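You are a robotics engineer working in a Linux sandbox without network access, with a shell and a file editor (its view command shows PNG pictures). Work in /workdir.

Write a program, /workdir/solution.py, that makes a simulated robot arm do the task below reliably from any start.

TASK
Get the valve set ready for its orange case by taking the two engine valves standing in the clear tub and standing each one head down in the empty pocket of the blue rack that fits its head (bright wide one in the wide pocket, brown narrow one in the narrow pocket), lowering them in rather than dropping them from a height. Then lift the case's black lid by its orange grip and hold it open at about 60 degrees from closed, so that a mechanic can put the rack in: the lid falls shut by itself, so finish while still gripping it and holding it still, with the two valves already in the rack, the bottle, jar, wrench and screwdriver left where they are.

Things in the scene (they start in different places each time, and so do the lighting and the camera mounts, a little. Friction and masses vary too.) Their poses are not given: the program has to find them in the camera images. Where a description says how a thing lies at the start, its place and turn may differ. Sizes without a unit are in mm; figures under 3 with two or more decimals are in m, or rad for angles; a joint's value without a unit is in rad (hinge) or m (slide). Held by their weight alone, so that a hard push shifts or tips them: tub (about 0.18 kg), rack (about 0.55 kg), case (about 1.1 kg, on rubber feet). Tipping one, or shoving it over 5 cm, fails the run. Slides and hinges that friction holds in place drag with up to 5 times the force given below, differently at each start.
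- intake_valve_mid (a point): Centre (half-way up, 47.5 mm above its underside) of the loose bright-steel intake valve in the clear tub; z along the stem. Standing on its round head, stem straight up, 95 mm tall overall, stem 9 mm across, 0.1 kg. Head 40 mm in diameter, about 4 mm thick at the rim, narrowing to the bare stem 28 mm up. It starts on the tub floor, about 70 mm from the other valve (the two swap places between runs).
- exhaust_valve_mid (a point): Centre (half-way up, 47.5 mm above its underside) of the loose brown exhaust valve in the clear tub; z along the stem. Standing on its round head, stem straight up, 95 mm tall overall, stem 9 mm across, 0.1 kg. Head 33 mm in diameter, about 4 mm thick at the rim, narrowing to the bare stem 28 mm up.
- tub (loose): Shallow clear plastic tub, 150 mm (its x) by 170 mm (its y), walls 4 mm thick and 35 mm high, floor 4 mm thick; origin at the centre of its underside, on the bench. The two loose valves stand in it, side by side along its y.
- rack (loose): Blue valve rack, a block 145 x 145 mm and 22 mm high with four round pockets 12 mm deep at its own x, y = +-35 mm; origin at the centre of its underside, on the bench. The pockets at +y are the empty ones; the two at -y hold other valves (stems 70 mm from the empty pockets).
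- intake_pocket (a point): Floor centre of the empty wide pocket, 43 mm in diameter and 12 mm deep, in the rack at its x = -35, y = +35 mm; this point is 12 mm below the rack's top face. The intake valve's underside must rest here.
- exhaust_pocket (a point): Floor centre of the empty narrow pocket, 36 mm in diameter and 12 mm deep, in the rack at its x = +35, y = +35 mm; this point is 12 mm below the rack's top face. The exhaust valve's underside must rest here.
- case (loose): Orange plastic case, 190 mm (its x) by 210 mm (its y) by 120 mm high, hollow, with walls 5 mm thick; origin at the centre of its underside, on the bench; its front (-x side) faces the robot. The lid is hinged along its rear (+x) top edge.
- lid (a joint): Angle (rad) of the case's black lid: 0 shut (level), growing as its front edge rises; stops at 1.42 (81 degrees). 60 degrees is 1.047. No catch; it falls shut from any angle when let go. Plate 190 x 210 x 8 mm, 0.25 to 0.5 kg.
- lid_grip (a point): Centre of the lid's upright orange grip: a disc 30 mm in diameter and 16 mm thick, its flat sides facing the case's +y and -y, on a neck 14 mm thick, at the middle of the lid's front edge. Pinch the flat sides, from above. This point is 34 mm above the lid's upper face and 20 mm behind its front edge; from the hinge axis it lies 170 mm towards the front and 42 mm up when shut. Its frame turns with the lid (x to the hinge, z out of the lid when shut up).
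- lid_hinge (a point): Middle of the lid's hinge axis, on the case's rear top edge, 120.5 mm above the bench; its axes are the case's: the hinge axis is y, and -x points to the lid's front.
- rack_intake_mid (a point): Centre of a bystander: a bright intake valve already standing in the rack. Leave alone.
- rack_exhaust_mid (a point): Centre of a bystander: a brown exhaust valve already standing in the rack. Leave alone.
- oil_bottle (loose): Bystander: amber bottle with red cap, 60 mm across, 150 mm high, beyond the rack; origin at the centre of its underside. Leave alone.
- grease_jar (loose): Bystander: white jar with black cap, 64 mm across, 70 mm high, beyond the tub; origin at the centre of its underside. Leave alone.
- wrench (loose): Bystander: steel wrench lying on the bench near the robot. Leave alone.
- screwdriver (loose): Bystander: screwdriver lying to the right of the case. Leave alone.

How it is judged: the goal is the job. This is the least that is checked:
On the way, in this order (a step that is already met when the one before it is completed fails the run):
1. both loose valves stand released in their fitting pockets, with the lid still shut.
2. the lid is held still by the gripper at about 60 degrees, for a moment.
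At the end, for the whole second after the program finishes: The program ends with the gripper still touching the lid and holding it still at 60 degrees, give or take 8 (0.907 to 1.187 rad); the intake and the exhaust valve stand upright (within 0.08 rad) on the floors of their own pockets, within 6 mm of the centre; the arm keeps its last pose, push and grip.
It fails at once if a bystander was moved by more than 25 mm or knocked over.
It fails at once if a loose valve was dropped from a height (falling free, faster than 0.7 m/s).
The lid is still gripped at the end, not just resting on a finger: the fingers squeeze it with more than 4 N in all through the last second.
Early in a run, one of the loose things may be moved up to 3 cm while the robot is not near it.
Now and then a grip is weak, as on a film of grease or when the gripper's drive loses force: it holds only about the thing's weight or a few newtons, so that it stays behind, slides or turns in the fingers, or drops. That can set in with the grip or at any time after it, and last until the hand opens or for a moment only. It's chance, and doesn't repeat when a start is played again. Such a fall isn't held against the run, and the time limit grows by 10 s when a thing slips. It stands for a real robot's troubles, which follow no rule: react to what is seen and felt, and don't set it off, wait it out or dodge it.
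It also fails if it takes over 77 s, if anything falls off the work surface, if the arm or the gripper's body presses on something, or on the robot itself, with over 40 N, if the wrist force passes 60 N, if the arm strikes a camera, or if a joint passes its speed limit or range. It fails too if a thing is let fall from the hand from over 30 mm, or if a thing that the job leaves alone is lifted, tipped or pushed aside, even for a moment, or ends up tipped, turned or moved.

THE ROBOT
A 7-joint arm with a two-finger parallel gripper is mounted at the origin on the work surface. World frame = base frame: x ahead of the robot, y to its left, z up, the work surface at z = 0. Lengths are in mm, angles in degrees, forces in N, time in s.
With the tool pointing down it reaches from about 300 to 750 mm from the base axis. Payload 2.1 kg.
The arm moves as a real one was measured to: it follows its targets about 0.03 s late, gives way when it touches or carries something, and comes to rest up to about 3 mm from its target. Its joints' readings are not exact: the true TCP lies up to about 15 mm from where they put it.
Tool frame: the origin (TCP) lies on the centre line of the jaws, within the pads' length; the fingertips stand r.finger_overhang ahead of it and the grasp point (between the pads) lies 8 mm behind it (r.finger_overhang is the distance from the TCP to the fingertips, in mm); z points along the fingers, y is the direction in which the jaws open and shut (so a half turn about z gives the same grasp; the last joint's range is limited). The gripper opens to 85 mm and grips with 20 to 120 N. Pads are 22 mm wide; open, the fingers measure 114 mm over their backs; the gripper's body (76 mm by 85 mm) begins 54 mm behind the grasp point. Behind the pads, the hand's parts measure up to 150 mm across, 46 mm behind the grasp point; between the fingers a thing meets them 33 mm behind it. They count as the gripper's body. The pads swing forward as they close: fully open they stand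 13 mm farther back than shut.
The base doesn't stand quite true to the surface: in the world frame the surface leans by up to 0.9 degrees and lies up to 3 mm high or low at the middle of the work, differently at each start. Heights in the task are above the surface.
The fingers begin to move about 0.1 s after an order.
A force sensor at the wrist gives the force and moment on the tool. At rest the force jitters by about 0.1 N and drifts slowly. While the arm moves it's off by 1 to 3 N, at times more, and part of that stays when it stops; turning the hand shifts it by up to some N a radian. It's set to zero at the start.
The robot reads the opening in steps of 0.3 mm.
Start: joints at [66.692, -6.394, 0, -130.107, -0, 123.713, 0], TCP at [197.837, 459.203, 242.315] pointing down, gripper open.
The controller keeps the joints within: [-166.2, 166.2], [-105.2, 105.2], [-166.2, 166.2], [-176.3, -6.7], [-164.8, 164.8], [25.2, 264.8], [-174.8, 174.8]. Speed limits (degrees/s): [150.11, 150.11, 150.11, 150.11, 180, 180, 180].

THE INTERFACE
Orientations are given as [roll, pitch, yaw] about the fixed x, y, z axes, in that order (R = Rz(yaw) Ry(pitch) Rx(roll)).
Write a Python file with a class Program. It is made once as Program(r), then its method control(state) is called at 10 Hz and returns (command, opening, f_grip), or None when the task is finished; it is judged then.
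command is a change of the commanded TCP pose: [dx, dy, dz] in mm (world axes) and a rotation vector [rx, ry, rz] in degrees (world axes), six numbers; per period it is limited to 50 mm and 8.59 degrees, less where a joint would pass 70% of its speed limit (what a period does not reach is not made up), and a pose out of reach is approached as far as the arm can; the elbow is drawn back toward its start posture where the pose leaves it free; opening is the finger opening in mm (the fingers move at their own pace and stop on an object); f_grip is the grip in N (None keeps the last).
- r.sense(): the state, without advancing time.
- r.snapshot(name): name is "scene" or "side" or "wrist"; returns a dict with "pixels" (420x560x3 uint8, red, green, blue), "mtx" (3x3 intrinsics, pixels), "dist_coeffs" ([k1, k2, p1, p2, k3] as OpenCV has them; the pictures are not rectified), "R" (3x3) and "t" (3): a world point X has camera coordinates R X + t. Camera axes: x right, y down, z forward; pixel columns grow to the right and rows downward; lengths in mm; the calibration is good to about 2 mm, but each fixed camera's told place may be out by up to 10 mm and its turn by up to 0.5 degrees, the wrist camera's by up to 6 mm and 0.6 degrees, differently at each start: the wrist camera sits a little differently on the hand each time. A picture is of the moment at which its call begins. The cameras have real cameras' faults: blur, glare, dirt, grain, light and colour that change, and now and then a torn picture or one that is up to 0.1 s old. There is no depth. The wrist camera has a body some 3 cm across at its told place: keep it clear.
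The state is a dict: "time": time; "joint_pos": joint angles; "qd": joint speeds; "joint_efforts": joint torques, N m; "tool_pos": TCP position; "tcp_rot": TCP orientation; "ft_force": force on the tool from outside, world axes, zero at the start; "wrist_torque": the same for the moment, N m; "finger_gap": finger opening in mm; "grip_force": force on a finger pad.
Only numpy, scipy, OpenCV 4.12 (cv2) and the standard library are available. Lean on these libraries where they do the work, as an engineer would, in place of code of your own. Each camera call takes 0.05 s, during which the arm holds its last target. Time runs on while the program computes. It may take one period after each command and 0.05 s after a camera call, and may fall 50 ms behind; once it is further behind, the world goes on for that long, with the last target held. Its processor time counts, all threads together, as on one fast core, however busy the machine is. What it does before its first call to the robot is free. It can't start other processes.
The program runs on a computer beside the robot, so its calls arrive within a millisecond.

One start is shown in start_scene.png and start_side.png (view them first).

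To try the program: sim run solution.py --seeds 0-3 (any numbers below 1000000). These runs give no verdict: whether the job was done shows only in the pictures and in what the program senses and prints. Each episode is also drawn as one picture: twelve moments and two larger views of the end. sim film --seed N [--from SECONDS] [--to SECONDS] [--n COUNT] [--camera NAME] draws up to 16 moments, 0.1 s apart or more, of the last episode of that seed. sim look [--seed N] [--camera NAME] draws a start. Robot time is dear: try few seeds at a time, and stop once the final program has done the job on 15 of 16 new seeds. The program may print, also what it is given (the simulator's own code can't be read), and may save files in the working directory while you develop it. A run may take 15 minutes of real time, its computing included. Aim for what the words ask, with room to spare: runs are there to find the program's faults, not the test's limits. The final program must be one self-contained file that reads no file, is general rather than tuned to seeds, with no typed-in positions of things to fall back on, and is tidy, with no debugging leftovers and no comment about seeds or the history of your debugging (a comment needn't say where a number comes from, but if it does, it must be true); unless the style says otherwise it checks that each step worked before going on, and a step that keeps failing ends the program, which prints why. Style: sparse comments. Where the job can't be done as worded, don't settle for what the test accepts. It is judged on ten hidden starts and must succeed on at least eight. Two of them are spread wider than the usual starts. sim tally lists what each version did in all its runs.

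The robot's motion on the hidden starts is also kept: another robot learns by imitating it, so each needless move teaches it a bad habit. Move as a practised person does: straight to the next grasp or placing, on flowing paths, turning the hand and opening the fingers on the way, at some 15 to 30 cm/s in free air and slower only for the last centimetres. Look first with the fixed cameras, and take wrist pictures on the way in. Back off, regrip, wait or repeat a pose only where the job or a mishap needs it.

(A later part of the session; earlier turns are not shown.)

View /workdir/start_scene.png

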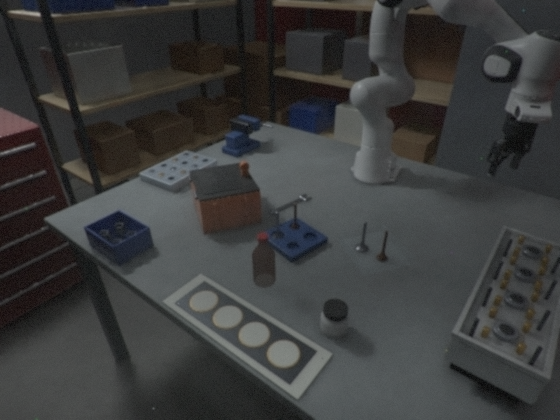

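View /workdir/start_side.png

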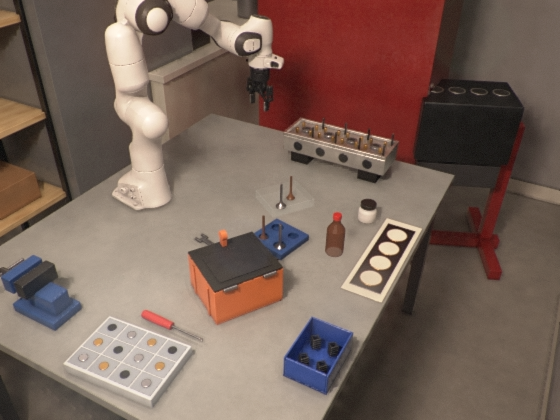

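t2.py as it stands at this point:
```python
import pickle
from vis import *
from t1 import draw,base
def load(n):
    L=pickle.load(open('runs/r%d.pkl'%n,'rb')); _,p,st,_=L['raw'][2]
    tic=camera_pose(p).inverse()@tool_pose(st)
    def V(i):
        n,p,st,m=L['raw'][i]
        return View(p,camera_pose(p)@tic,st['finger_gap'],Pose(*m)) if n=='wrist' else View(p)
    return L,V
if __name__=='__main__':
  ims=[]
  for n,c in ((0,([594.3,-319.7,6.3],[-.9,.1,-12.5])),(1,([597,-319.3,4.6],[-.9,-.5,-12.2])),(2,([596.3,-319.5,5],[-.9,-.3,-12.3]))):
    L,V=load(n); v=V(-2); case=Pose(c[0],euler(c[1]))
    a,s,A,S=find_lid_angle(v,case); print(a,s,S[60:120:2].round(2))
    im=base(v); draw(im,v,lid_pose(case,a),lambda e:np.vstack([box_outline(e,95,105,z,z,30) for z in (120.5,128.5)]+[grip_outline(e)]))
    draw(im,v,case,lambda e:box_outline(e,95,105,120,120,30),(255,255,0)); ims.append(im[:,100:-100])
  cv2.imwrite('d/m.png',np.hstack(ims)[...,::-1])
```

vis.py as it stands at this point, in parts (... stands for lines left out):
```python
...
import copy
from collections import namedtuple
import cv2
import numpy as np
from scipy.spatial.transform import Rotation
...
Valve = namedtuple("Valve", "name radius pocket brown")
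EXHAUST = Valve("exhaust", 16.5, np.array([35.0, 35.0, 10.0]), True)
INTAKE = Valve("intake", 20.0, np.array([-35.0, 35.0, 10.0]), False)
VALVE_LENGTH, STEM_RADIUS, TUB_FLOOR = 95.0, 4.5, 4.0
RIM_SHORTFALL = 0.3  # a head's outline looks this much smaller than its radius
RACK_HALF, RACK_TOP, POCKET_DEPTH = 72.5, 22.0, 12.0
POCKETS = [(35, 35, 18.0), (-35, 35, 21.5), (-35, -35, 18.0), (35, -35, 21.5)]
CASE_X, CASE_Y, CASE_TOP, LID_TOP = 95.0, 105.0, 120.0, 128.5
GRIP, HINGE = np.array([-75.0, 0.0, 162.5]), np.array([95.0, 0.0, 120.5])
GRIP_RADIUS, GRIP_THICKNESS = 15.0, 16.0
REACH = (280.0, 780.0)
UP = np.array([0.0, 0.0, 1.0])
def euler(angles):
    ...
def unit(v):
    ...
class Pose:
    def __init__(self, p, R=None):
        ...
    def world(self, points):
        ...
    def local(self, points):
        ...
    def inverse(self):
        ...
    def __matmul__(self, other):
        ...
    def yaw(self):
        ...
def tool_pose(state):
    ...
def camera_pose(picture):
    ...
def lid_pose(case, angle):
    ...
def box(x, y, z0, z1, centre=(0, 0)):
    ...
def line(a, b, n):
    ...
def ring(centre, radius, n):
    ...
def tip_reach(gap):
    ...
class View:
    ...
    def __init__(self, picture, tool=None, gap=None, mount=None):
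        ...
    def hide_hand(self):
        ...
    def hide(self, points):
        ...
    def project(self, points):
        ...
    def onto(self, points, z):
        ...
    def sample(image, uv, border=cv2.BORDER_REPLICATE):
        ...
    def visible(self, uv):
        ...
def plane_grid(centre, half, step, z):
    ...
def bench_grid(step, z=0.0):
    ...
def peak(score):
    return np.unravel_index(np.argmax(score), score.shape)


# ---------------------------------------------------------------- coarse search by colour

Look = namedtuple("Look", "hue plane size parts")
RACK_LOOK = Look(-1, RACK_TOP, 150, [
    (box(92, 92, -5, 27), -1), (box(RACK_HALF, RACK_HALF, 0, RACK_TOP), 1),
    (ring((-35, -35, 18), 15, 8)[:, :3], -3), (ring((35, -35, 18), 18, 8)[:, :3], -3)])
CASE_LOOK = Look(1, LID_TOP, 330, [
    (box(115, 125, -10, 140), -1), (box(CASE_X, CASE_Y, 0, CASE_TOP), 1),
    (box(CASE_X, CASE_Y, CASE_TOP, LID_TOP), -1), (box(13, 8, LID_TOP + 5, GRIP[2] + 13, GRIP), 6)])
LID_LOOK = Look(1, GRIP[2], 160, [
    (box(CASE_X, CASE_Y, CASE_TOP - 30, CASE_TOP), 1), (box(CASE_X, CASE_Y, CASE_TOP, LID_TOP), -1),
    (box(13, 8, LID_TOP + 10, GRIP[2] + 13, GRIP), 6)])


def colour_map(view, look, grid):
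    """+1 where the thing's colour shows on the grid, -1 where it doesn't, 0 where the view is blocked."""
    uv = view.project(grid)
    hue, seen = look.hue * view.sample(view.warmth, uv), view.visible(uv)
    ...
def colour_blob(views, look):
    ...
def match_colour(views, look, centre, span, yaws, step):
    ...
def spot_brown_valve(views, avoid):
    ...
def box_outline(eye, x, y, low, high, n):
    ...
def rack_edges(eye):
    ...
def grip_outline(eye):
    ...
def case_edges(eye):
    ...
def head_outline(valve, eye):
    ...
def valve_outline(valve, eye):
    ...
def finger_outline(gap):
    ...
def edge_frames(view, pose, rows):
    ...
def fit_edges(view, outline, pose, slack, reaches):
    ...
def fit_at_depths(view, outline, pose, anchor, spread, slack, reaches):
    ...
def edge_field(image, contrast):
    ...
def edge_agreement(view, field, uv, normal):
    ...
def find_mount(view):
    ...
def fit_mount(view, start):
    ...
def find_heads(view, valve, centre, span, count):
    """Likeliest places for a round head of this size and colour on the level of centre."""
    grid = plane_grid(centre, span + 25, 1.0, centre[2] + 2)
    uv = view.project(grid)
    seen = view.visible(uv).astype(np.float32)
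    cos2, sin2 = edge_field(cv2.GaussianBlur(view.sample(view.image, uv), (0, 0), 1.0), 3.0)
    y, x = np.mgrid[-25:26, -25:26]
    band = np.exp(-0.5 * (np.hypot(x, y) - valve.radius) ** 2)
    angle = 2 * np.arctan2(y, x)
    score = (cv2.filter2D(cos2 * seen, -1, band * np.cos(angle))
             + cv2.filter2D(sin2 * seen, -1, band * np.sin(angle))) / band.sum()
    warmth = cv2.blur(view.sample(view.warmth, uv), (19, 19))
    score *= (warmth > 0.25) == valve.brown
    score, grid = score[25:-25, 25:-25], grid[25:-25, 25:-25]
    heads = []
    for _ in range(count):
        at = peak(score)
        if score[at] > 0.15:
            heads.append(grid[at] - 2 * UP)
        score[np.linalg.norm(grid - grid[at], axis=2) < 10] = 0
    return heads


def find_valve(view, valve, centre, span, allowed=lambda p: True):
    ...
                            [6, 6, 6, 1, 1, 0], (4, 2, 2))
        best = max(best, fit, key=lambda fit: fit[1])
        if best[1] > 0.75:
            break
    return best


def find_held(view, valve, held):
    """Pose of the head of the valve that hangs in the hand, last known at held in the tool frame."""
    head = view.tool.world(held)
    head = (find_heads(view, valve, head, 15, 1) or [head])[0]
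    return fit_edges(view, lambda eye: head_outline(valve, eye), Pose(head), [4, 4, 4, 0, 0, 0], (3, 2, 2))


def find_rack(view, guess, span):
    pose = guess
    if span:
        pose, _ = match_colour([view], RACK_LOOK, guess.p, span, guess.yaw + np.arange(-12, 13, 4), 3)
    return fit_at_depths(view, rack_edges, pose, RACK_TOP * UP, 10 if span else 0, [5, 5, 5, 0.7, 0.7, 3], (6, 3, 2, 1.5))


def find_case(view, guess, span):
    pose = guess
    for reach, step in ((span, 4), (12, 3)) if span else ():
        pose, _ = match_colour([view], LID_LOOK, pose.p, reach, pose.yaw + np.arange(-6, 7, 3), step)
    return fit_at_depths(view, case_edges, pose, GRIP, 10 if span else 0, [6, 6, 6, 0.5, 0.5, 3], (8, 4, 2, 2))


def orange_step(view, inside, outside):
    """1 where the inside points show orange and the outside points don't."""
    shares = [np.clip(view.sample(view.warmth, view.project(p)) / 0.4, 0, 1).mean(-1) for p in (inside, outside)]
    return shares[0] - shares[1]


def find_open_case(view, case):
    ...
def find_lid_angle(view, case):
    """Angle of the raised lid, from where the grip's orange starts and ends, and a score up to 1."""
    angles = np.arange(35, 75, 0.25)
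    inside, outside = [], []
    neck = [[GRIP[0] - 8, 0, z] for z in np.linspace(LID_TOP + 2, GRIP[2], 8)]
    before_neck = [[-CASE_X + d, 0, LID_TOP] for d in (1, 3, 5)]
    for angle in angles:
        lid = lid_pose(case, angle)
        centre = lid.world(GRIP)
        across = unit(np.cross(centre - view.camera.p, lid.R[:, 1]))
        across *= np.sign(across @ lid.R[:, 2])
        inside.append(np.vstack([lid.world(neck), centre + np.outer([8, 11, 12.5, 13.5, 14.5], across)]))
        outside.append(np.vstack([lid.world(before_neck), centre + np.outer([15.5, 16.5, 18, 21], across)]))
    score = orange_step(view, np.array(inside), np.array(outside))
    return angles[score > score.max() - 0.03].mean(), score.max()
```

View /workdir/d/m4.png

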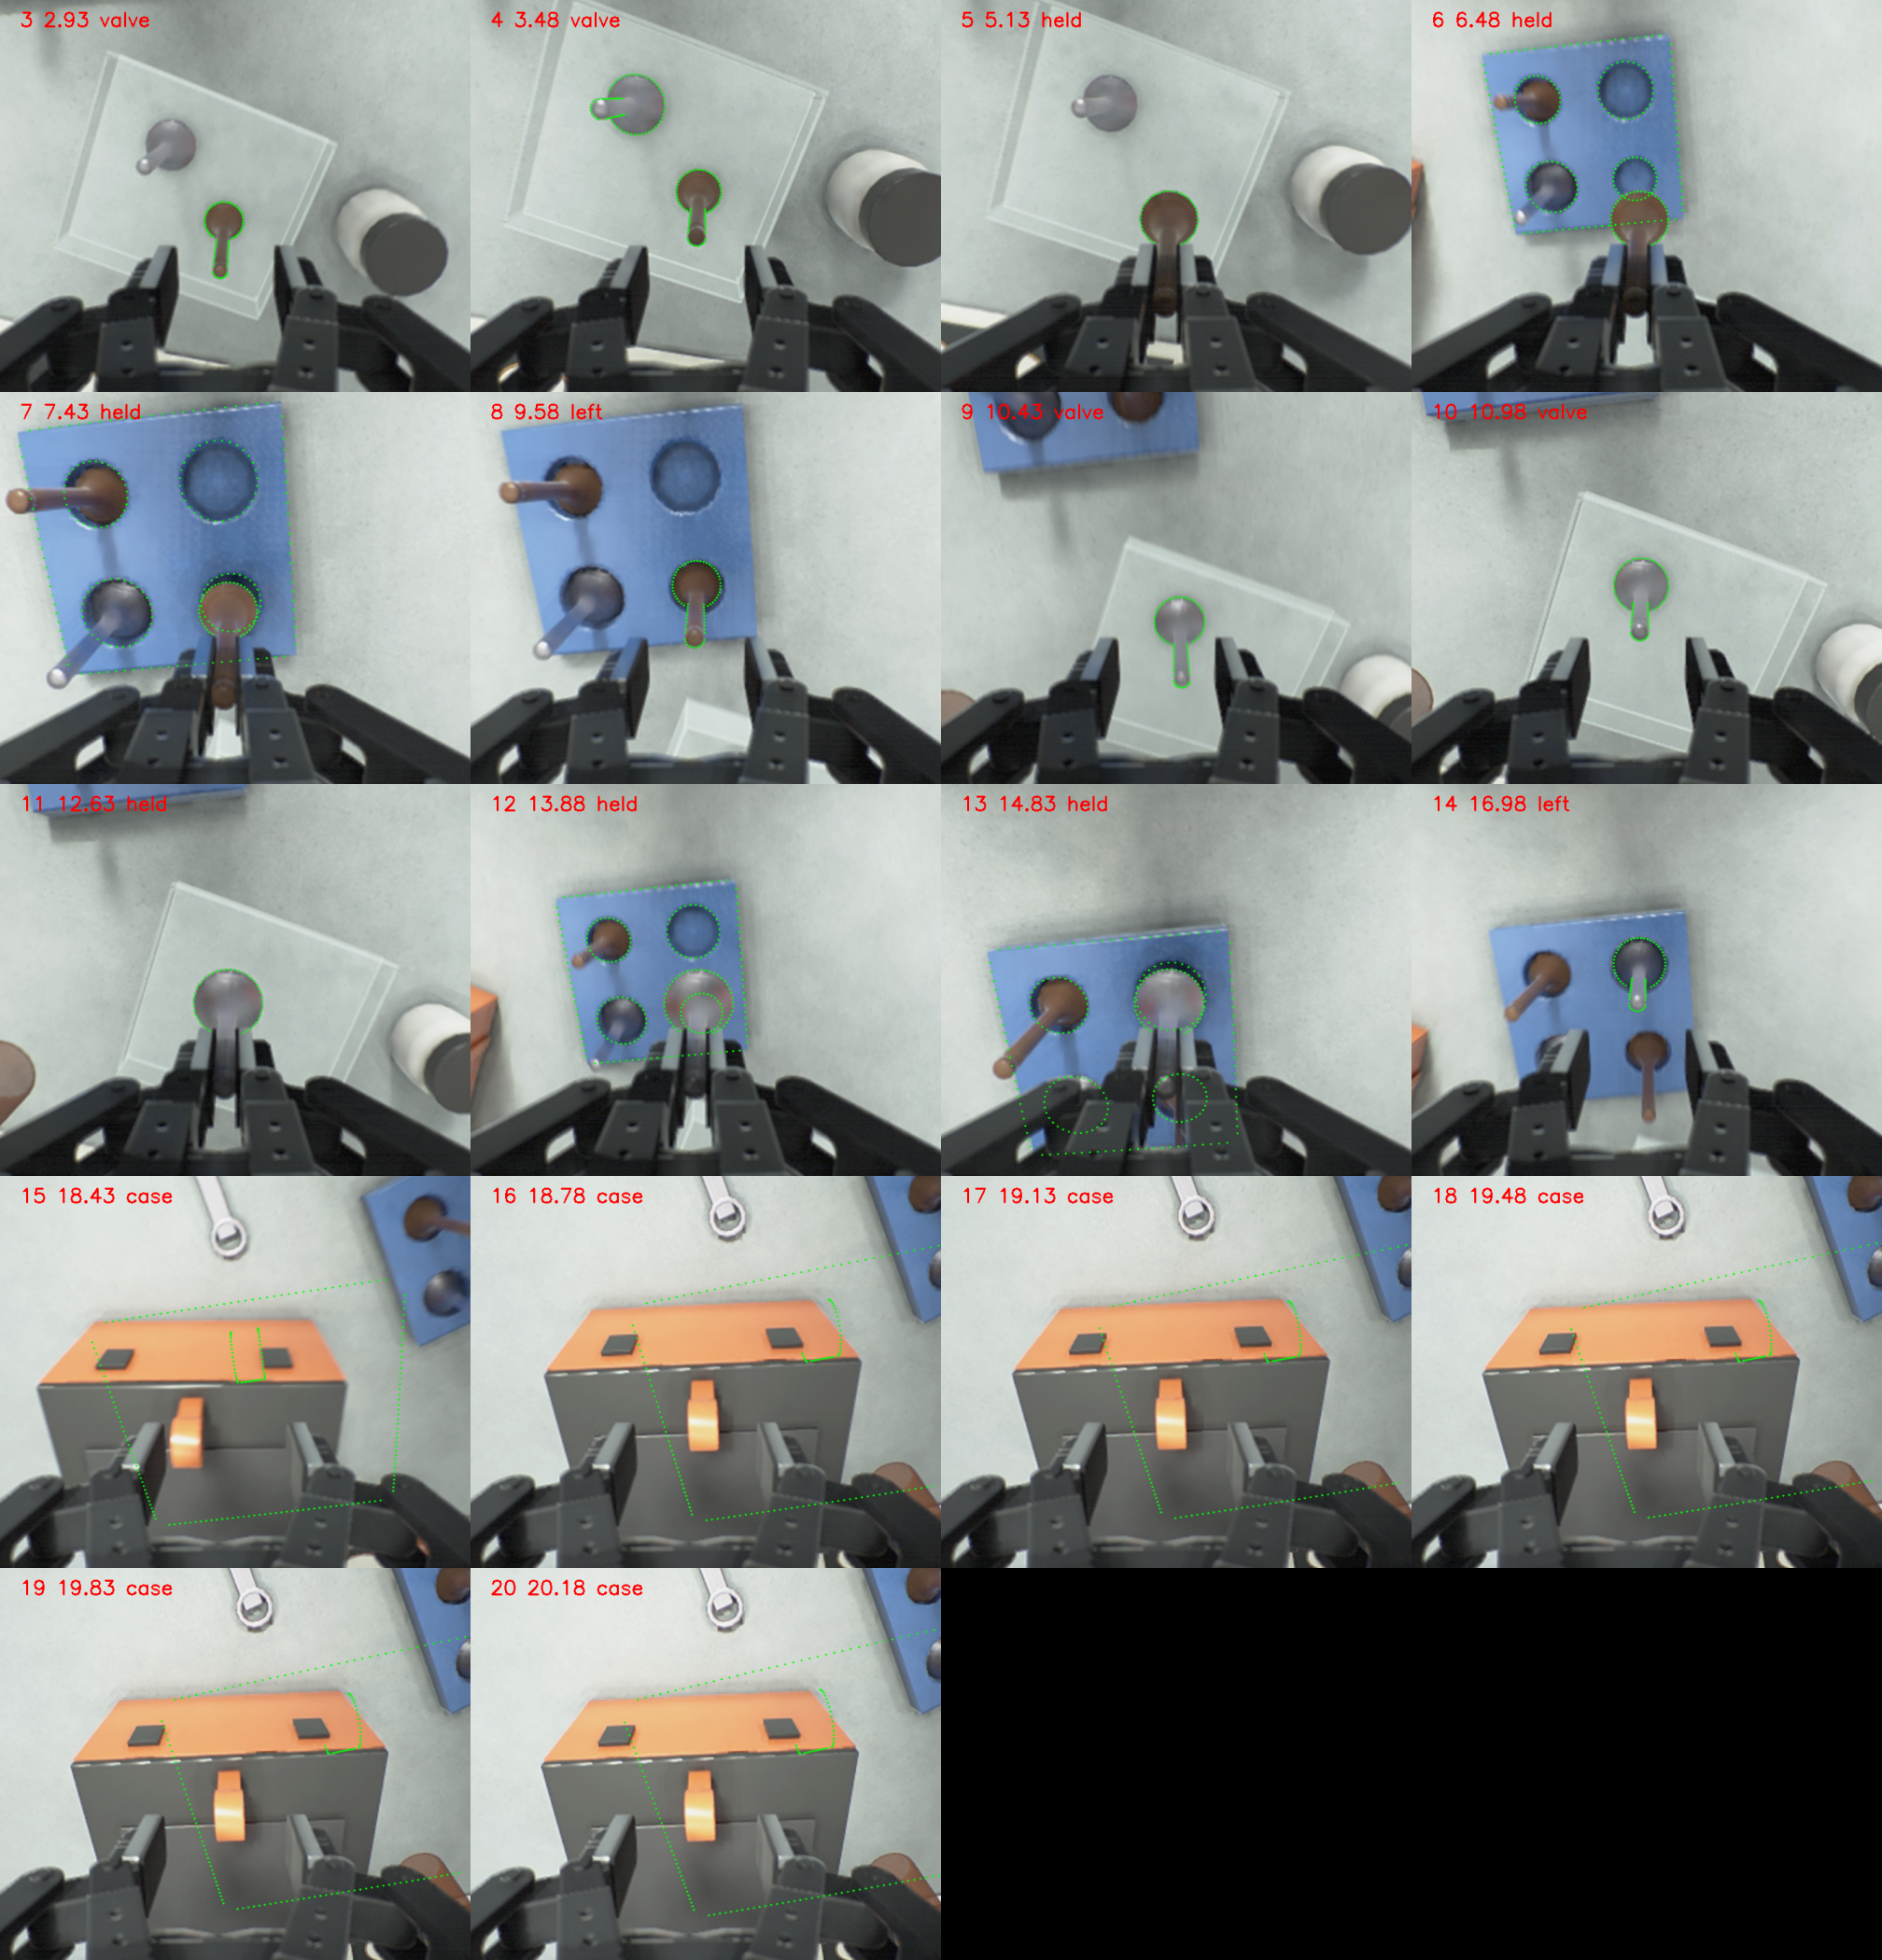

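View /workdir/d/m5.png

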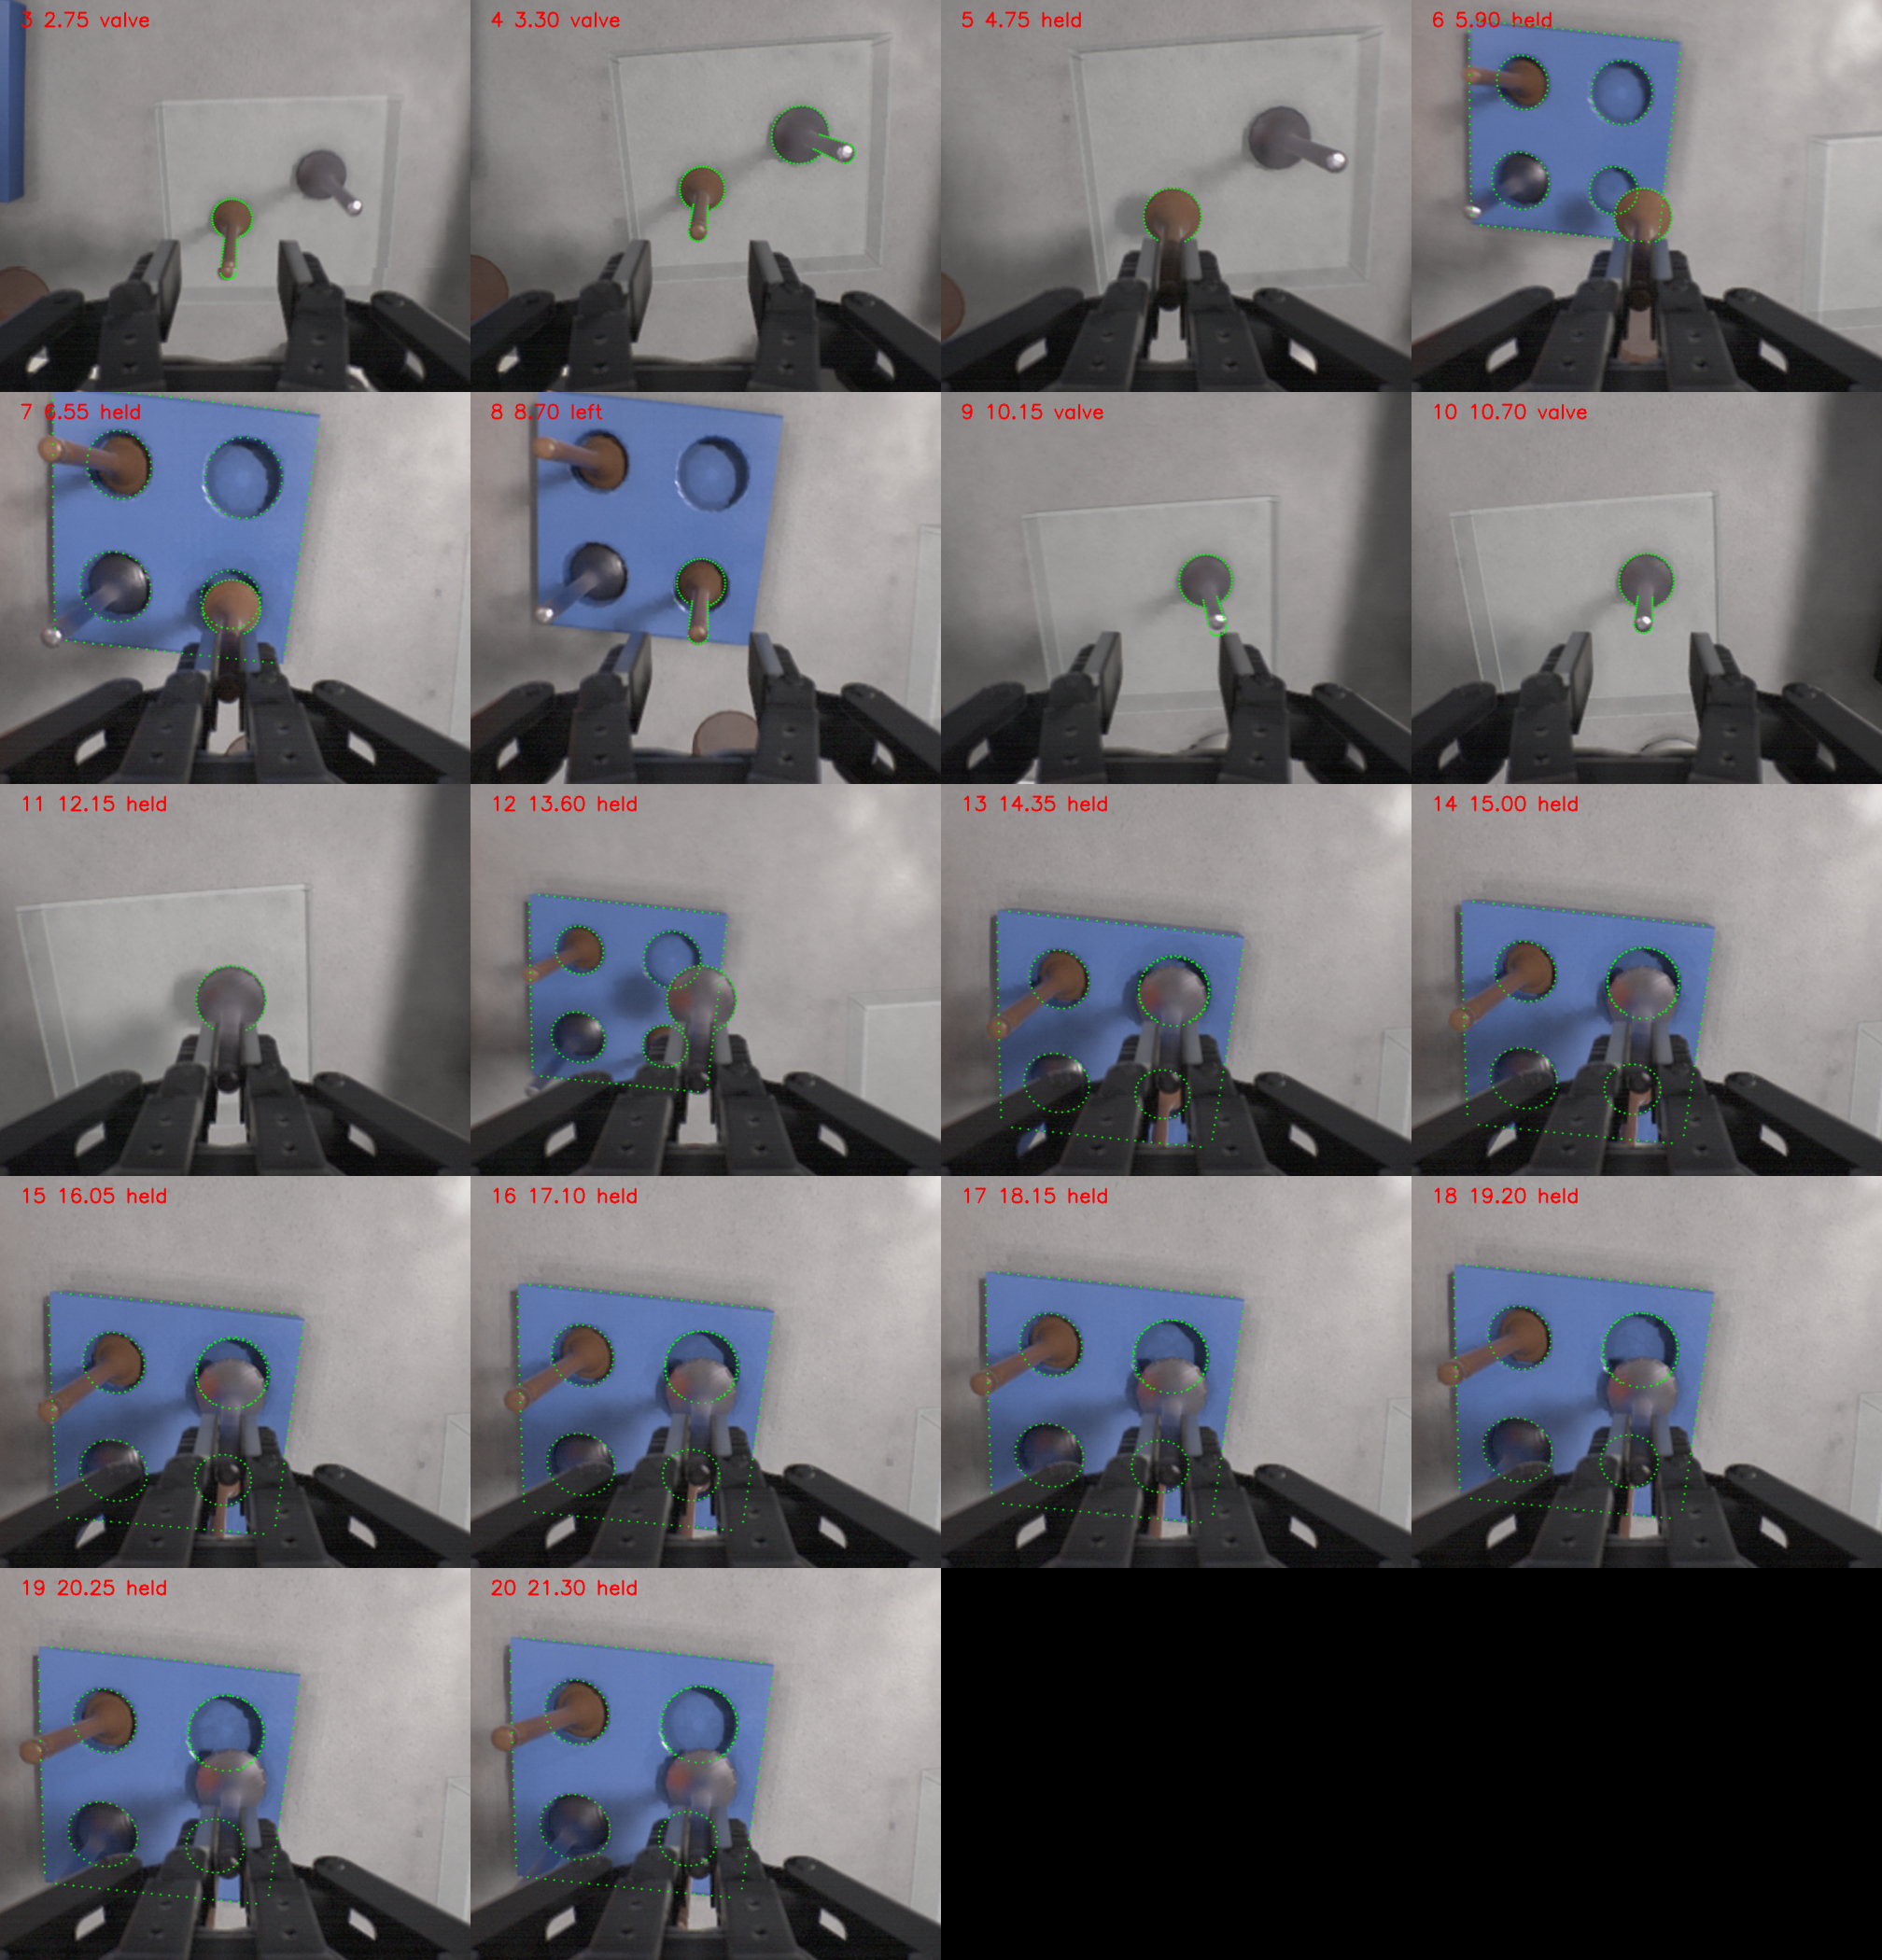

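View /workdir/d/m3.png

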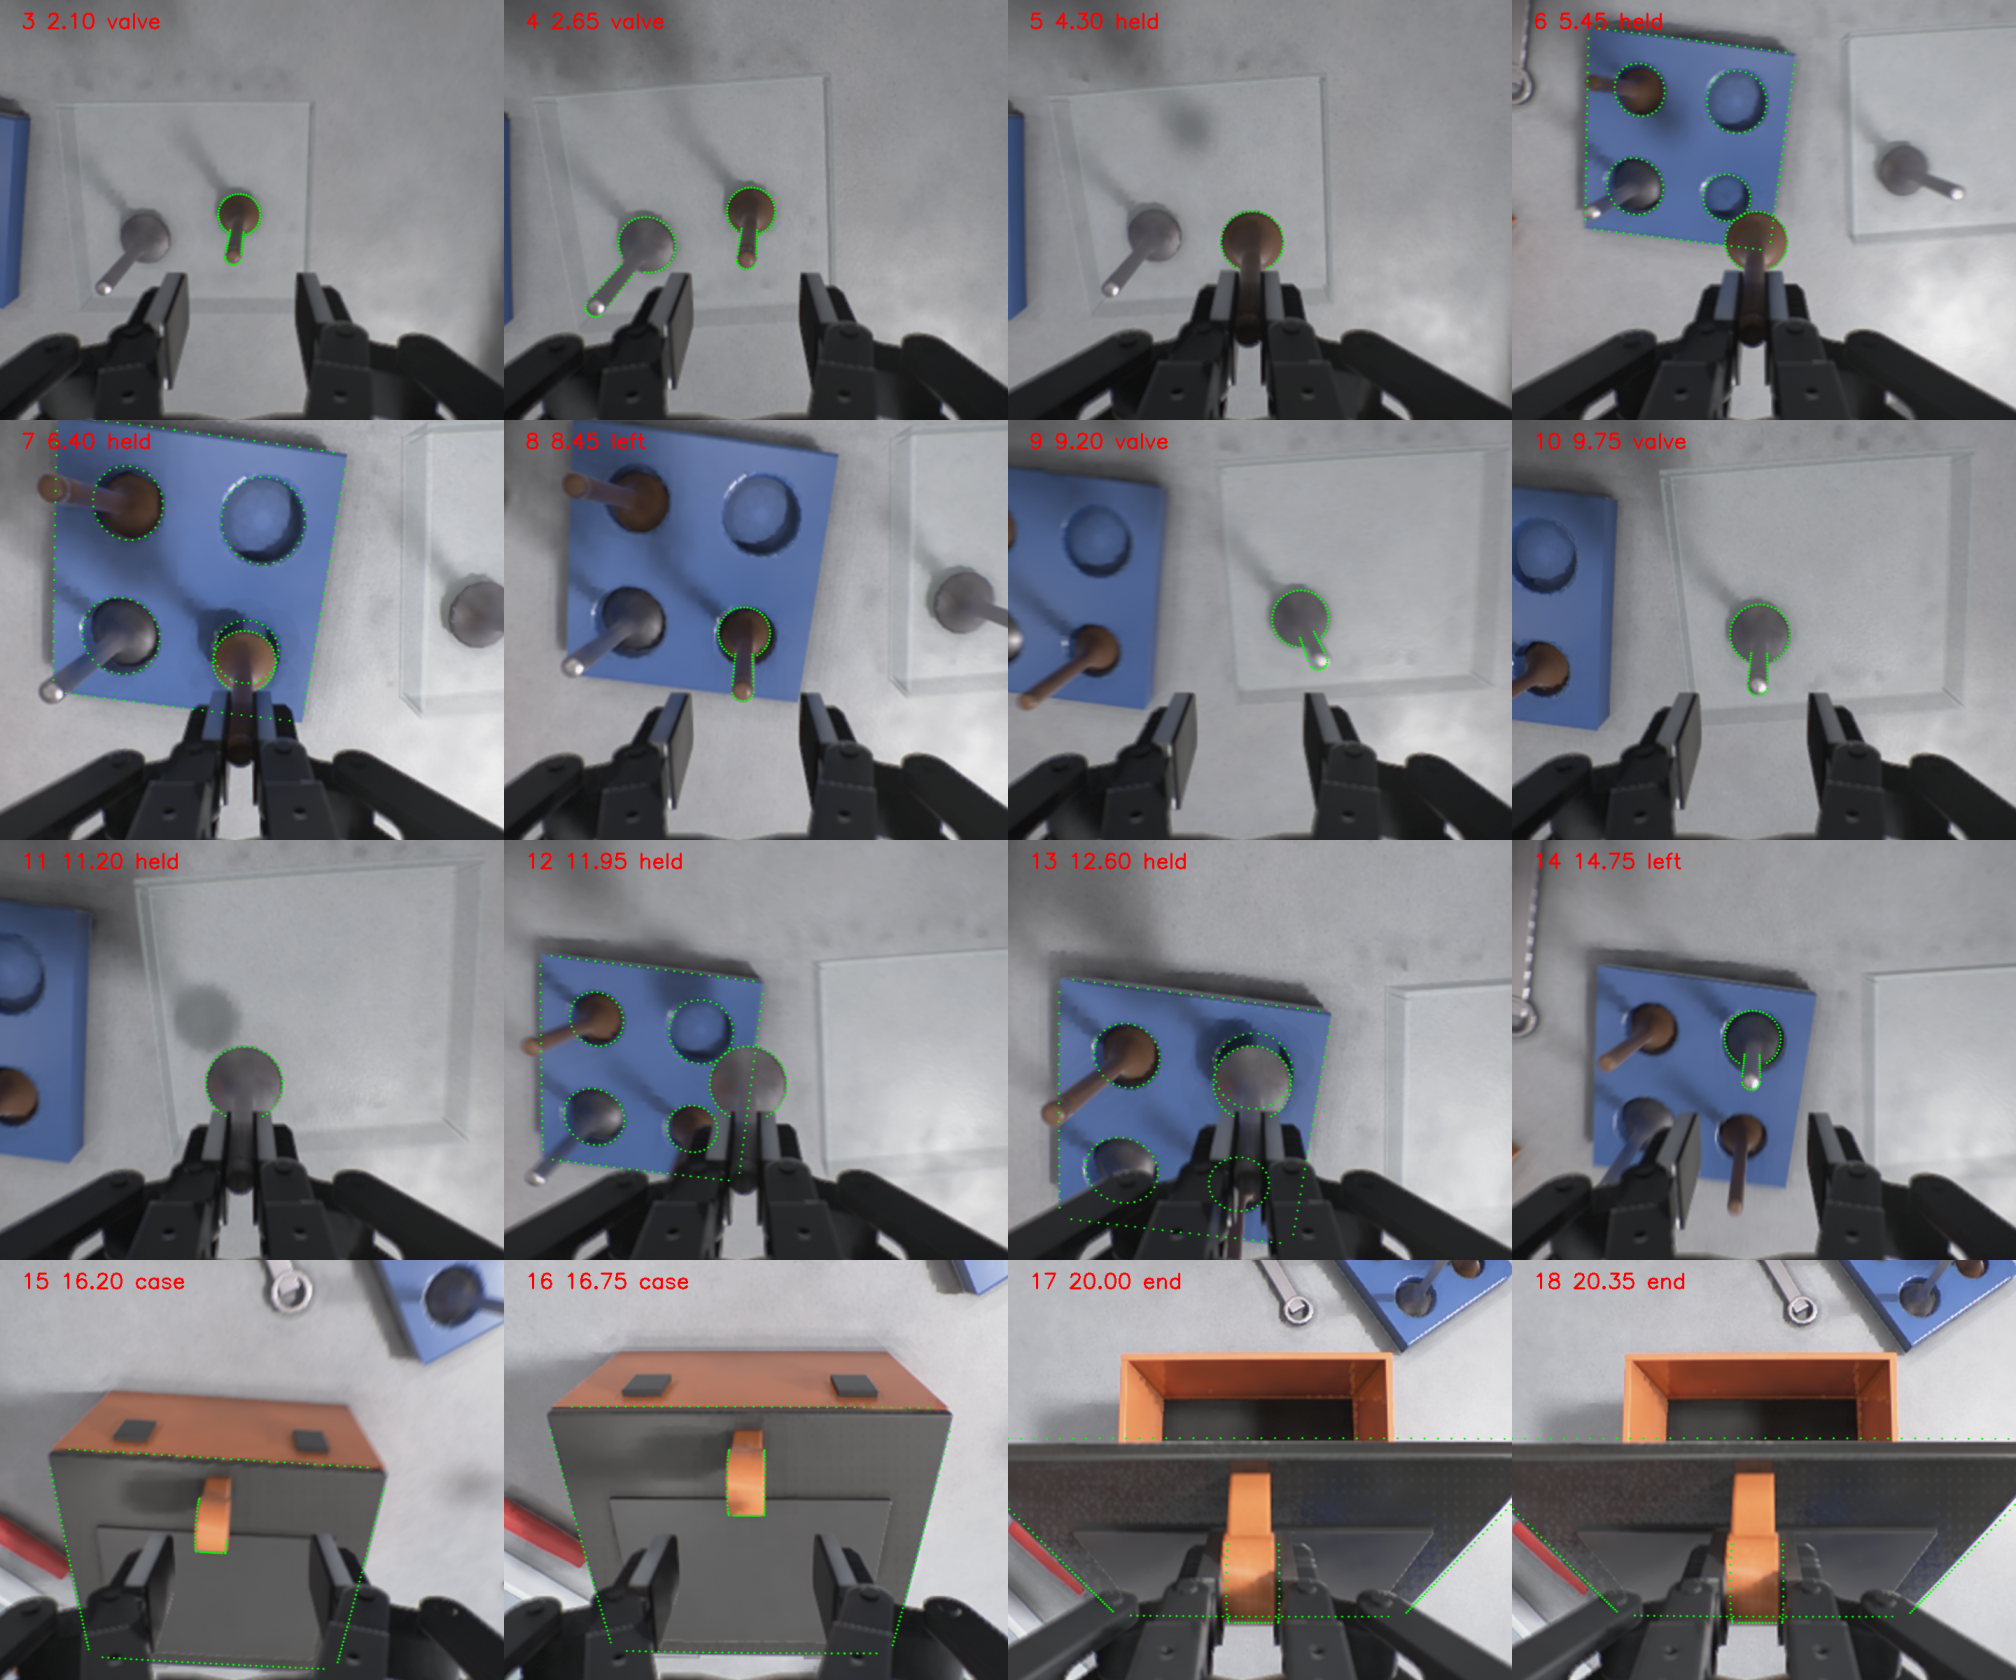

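```bash
cd /workdir; python3 - <<'E'
s=open('vis.py').read()
s=s.replace('''LID_LOOK = Look(1, GRIP[2], 160, [
    (box(CASE_X, CASE_Y, CASE_TOP - 30, CASE_TOP), 1), (box(CASE_X, CASE_Y, CASE_TOP, LID_TOP), -1),
    (box(13, 8, LID_TOP + 10, GRIP[2] + 13, GRIP), 6)])''','''LID_LOOK = Look(1, GRIP[2], 160, [
    (box(1, 70, CASE_TOP - 20, CASE_TOP, (1 - CASE_X, 0)), 1), (box(25, 70, CASE_TOP, LID_TOP, (25 - CASE_X, 0)), -1),
    (box(25, 25, LID_TOP, GRIP[2], (30 - CASE_X, 0)), -2), (box(12, 8, LID_TOP + 5, GRIP[2] + 10, GRIP), 6)])''')
a=s.index("def find_held");b=s.index("def find_case")
s=s[:a]+'''def find_held(view, valve, held):
    """Pose of the head of the valve that hangs in the hand, last known at held in the tool frame."""
    def fit(head):
        pose, support = fit_edges(view, lambda eye: head_outline(valve, eye), Pose(head), [3, 3, 3, 0, 0, 0], (2, 2, 1.5))
        face = view.sample(view.warmth, view.project(pose.world(ring(3 * UP, valve.radius - 4, 24)[:, :3])))
        return pose, support * min(1.0, 1.2 - np.mean(face < BLUE))

    head = view.tool.world(held)
    best = fit(head)
    for sink in (0, 10, 20):
        if best[1] < 0.7:
            best = max([best] + [fit(p) for p in find_heads(view, valve, head - sink * UP, 30, 2)], key=lambda f: f[1])
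    return best


def find_rack(view, guess, span):
    if not span:
        return fit_edges(view, rack_edges, guess, [2, 2, 2, 0.4, 0.4, 0.2], (3, 2, 1.5))
    pose, _ = match_colour([view], RACK_LOOK, guess.p, span, guess.yaw + np.arange(-12, 13, 4), 3)
    return fit_at_depths(view, rack_edges, pose, RACK_TOP * UP, 10, [5, 5, 5, 0.7, 0.7, 3], (6, 3, 2, 1.5))


'''+s[b:]
s=s.replace("(warmth > 0.25) == valve.brown","(warmth > BROWN) == valve.brown").replace("UP = np","BROWN, BLUE = 0.35, -0.35  # log of red over blue, the bench being 0\nUP = np")
s=s.replace('''    inside, outside = [], []
    neck = [[GRIP[0] - 8, 0, z] for z in np.linspace(LID_TOP + 2, GRIP[2], 8)]
    before_neck = [[-CASE_X + d, 0, LID_TOP] for d in (1, 3, 5)]
''','''    front = line([-CASE_X, -80, CASE_TOP + 2], [-CASE_X, 80, CASE_TOP + 2], 24)
    field = edge_field(cv2.GaussianBlur(view.image, (0, 0), 1.5), 3.0)
    inside, outside, edge = [], [], []
''').replace('''        inside.append(np.vstack([lid.world(neck), centre + np.outer([8, 11, 12.5, 13.5, 14.5], across)]))
        outside.append(np.vstack([lid.world(before_neck), centre + np.outer([15.5, 16.5, 18, 21], across)]))
    score = orange_step(view, np.array(inside), np.array(outside))
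''','''        inside.append(centre + np.outer([-5, 3, 8, 11, 12.5, 13.5, 14.5], across))
        outside.append(centre + np.outer([15.5, 16.5, 18, 20], across))
        _, uv, _, normal = edge_frames(view, lid, front)
        edge.append(edge_agreement(view, field, uv, normal).mean())
    score = 0.75 * orange_step(view, np.array(inside), np.array(outside)) + 0.25 * np.array(edge)
''').replace("from where the grip's orange starts and ends, and","from the far end of its grip and from its front edge, and")
open('vis.py','w').write(s)
E
cat > t3.py <<'E'
import re,time,sys
from t2 import *
import vis
np.set_printoptions(precision=2,suppress=True,linewidth=200)
def nums(t): return [float(x) for x in re.findall(r'-?\d+\.?\d*',t)]
def pose(a): return Pose(a[:3],euler(a[3:6]))
for n in map(int,sys.argv[1:]):
    L,V=load(n); a=nums(L['txt'][0]); case=pose(a[8:]); rack=pose(a[1:]); held=None; val=EXHAUST; print('run',n); span=60
    for t,i,uv in L['pics']:
        k=t.split()[1]; a=nums(t)[1:]
        if k=='side': continue
        v=V(i); t0=time.process_time()
        if k in('valve','other') and a[-1]>.5:
            w=cv2.blur(v.sample(v.warmth,v.project(plane_grid(a,20,1,a[2]+2))),(19,19))[20,20]; print(i,k,'warm',round(w,2)); held=None
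        if k=='held':
            if held is None: held=np.array(a[:3])
            p,s=find_held(v,val,held); held=v.tool.local(p.p); print(i,k,held,round(s,2),round(time.process_time()-t0,3))
        if k=='rack':
            head=v.tool.world(held); v.hide(head + np.vstack([ring(z * UP, val.radius + 1, 16)[:, :3] for z in (0, 4)]));v.hide(np.vstack([head + box(6, 6, 0, 0), v.tool.world(box(6, 6, 0, 0))]))
            rack,s=find_rack(v,rack,span); span=0; print(i,k,rack.world(val.pocket),round(rack.yaw,1),round(s,2),a[-3:])
        if k=='left':
            r,s=find_rack(v,rack,0); print(i,k,np.array(a[:3])-r.world(val.pocket),r.world(val.pocket),round(s,2)); val=INTAKE; span=60
        if k=='case':
            c,s=find_case(v,case,60); print(i,k,c.p,round(c.yaw,1),round(s,2),round(time.process_time()-t0,3)); cc=c
        if k=='end':
            c=find_open_case(v,cc); print(i,k,cc.local(c.p),find_lid_angle(v,c),round(time.process_time()-t0,3))
E
python3 t3.py 0 1 2 3 4 5; sed -i 's/View(P\[i\],P\[i\]\[.st.\]/View(P[i],tool_pose(P[i]["st"]),P[i]["st"]["finger_gap"]/' t1.py; python3 t1.py | grep -o 'case.*'
```

```text
run 0
3 valve warm 0.36
4 valve warm 0.25
4 other warm -0.03
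5 held [-1.83  0.2  72.11] 1.0 0.005
6 held [-1.89  0.13 71.89] 1.0 0.004
6 rack [593.3   30.74  14.53] -12.3 0.88 [593.3, 30.7, 14.5]
7 held [-2.44  0.07 71.28] 1.0 0.004
7 rack [592.64  31.01  15.63] -12.2 0.86 [592.5, 31.3, 16.2]
8 held [-2.1  0.4 69.5] 0.76 0.004
8 rack [592.19  31.34  16.14] -12.1 0.83 [592.1, 31.4, 16.3]
9 left [ 0.41 -0.77 -0.28] [592.69  30.87  15.88] 0.86
10 valve warm -0.03
11 valve warm -0.03
12 held [-1.26  0.24 72.66] 0.94 0.004
13 held [-1.37  0.19 72.09] 0.94 0.004
13 rack [525.02  46.89  16.7 ] -12.0 0.91 [524.9, 47.1, 17.4]
14 held [-1.53  0.14 71.45] 0.97 0.004
14 rack [524.32  46.57  16.42] -12.1 0.93 [524.3, 46.6, 16.5]
15 held [-1.67  0.17 71.52] 1.0 0.004
15 rack [524.4   46.68  16.32] -12.2 0.95 [524.4, 46.7, 16.1]
16 held [-0.59  1.01 70.82] 0.7 0.018
16 rack [523.87  46.84  16.27] -12.2 0.9 [523.9, 46.9, 16.0]
17 left [0.02 0.34 1.72] [524.68  46.06  16.48] 0.9
18 case [ 595.79 -318.51    5.39] -12.1 0.95 0.024
19 case [ 594.52 -319.58    6.19] -12.5 0.9 0.042
20 end [25. -0. -0.] (np.float64(50.25), np.float64(0.8425661571516893)) 0.061
run 1
3 case [ 597.11 -319.02    4.56] -12.5 0.99 0.025
4 case [ 596.57 -319.08    4.34] -12.2 0.93 0.025
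5 end [-1.  0.  0.] (np.float64(58.625), np.float64(0.8673500533246645)) 0.058
run 2
3 case [ 596.96 -319.08    4.87] -12.5 0.96 0.024
4 case [ 596.04 -319.26    4.76] -12.3 0.95 0.025
5 end [ 1. -0. -0.] (np.float64(58.5), np.float64(0.9121685078766298)) 0.059
run 3
3 valve warm 0.26
4 valve warm 0.25
4 other warm 0.01
5 held [ 0.32  0.26 74.99] 1.0 0.004
6 held [ 0.52  0.21 75.43] 1.0 0.004
6 rack [507.2   38.03  11.39] -6.9 0.91 [507.2, 38.0, 11.4]
7 held [ 0.08  0.12 74.5 ] 0.97 0.004
7 rack [505.82  38.74  12.09] -6.8 0.87 [505.8, 38.7, 12.3]
8 left [ 0.41 -1.41 -1.19] [505.99  38.21  12.39] 0.86
9 valve warm 0.0
10 valve warm 0.01
11 held [ 0.44  0.14 71.66] 1.0 0.004
12 held [ 0.36  0.17 71.46] 0.94 0.004
12 rack [438.04  47.15   9.68] -7.0 0.75 [437.3, 47.8, 11.6]
13 held [-0.01  0.13 70.81] 1.0 0.004
13 rack [436.81  47.73  10.26] -7.1 0.81 [435.9, 48.0, 11.0]
14 left [-0.57 -0.98  0.09] [437.27  46.98  11.11] 0.94
15 case [ 527.51 -284.28    0.97] -41.8 0.9 0.025
16 case [ 526.82 -283.9     1.47] -41.6 0.94 0.026
17 end [ 2.  0. -0.] (np.float64(59.0), np.float64(0.8339366717704408)) 0.06
18 end [ 2.  0. -0.] (np.float64(59.0), np.float64(0.8362636062642539)) 0.052
run 4
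3 valve warm 0.31
4 valve warm 0.29
4 other warm -0.02
5 held [-0.99  0.26 72.46] 1.0 0.003
6 held [-0.84  0.27 72.21] 1.0 0.003
6 rack [480.28 139.2   17.93] 16.7 0.96 [480.3, 139.2, 17.9]
7 held [-1.71  0.17 71.36] 1.0 0.003
7 rack [479.2  139.93  18.34] 16.7 0.85 [479.1, 140.0, 18.6]
8 left [-0.12 -0.49  1.76] [479.32 139.69  18.54] 0.83
9 valve warm -0.02
10 valve warm -0.02
11 held [-0.1   0.27 74.97] 1.0 0.003
12 held [ 0.04  0.29 74.85] 1.0 0.003
12 rack [412.84 119.32  18.99] 16.7 0.96 [412.8, 119.3, 19.0]
13 held [-0.45  0.13 74.05] 1.0 0.003
13 rack [412.04 120.5   18.71] 16.7 0.88 [412.8, 121.0, 19.2]
14 left [-0.38  0.12  2.65] [412.58 119.98  18.55] 0.9
15 case [ 577.61 -172.71    7.86] -12.1 0.9 0.026
16 case [ 578.04 -173.34    8.4 ] -11.7 0.9 0.016
17 case [ 577.85 -173.59    8.54] -11.7 0.98 0.016
18 case [ 577.82 -173.71    8.56] -11.8 0.98 0.017
19 case [ 577.78 -173.79    8.58] -11.8 0.98 0.017
20 case [ 578.   -173.47    8.53] -11.7 0.95 0.015
run 5
3 valve warm 0.36
4 valve warm 0.31
4 other warm -0.02
5 held [ 0.2  -0.31 73.88] 1.0 0.003
6 held [ 0.32 -0.33 74.07] 1.0 0.003
6 rack [625.39  65.22  17.  ] -3.1 0.93 [625.4, 65.2, 17.0]
7 held [-0.09 -0.43 73.37] 1.0 0.003
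7 rack [624.78  65.29  17.02] -3.1 0.95 [624.8, 65.3, 17.3]
8 left [-0.68 -0.23  2.44] [624.88  65.03  17.36] 0.95
9 valve warm -0.01
10 valve warm -0.02
11 held [ 0.53 -0.02 75.32] 1.0 0.003
12 held [ 0.48 -0.07 75.31] 1.0 0.003
12 rack [555.74  69.66  15.54] -3.2 0.88 [555.7, 69.7, 15.6]
13 held [ 0.39 -0.13 74.6 ] 0.96 0.003
13 rack [554.73  70.09  15.82] -3.2 0.9 [555.1, 70.1, 15.9]
14 held [ 0.21 -0.03 74.17] 1.0 0.003
14 rack [554.57  70.03  15.95] -3.2 0.92 [554.5, 70.0, 16.1]
15 held [ 0.29 -0.13 74.04] 1.0 0.003
15 rack [554.46  69.92  15.95] -3.1 0.94 [553.2, 70.1, 16.5]
16 held [-0.09 -0.13 73.6 ] 1.0 0.003
16 rack [554.39  69.92  15.97] -3.1 0.92 [554.1, 69.9, 16.1]
17 held [-0.42 -0.1  73.41] 1.0 0.003
17 rack [554.35  69.78  15.93] -3.0 0.91 [554.3, 69.8, 15.9]
18 held [-0.64 -0.08 73.36] 1.0 0.003
18 rack [554.46  69.71  16.03] -3.1 0.94 [554.5, 69.7, 16.1]
19 held [-0.84 -0.06 73.21] 0.97 0.003
19 rack [554.67  69.66  16.  ] -3.1 0.94 [554.7, 69.7, 16.1]
20 held [-0.97 -0.06 72.97] 0.93 0.002
20 rack [554.71  69.54  16.05] -3.1 0.97 [554.7, 69.6, 16.1]
case [ 598.16 -317.97    7.9 ] -12.2 1.0 [0.01 0.02 0.04 0.06 0.02]
case [ 544.63 -219.45    1.61] -4.2 1.0 [0.01 0.02 0.04 0.04 0.03]
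case [ 528.22 -286.77    2.11] -41.7 0.98 [0.01 0.02 0.04 0.04 0.03]
case [ 575.35 -172.71    7.3 ] -11.5 0.93 [0.01 0.02 0.05 0.05 0.02]
case [ 591.26 -223.86    6.48] 3.0 1.0 [0.01 0.02 0.03 0.03 0.02]
case [ 577.27 -119.45    5.23] 19.9 1.0 [0.01 0.03 0.03 0.03 0.02]
```

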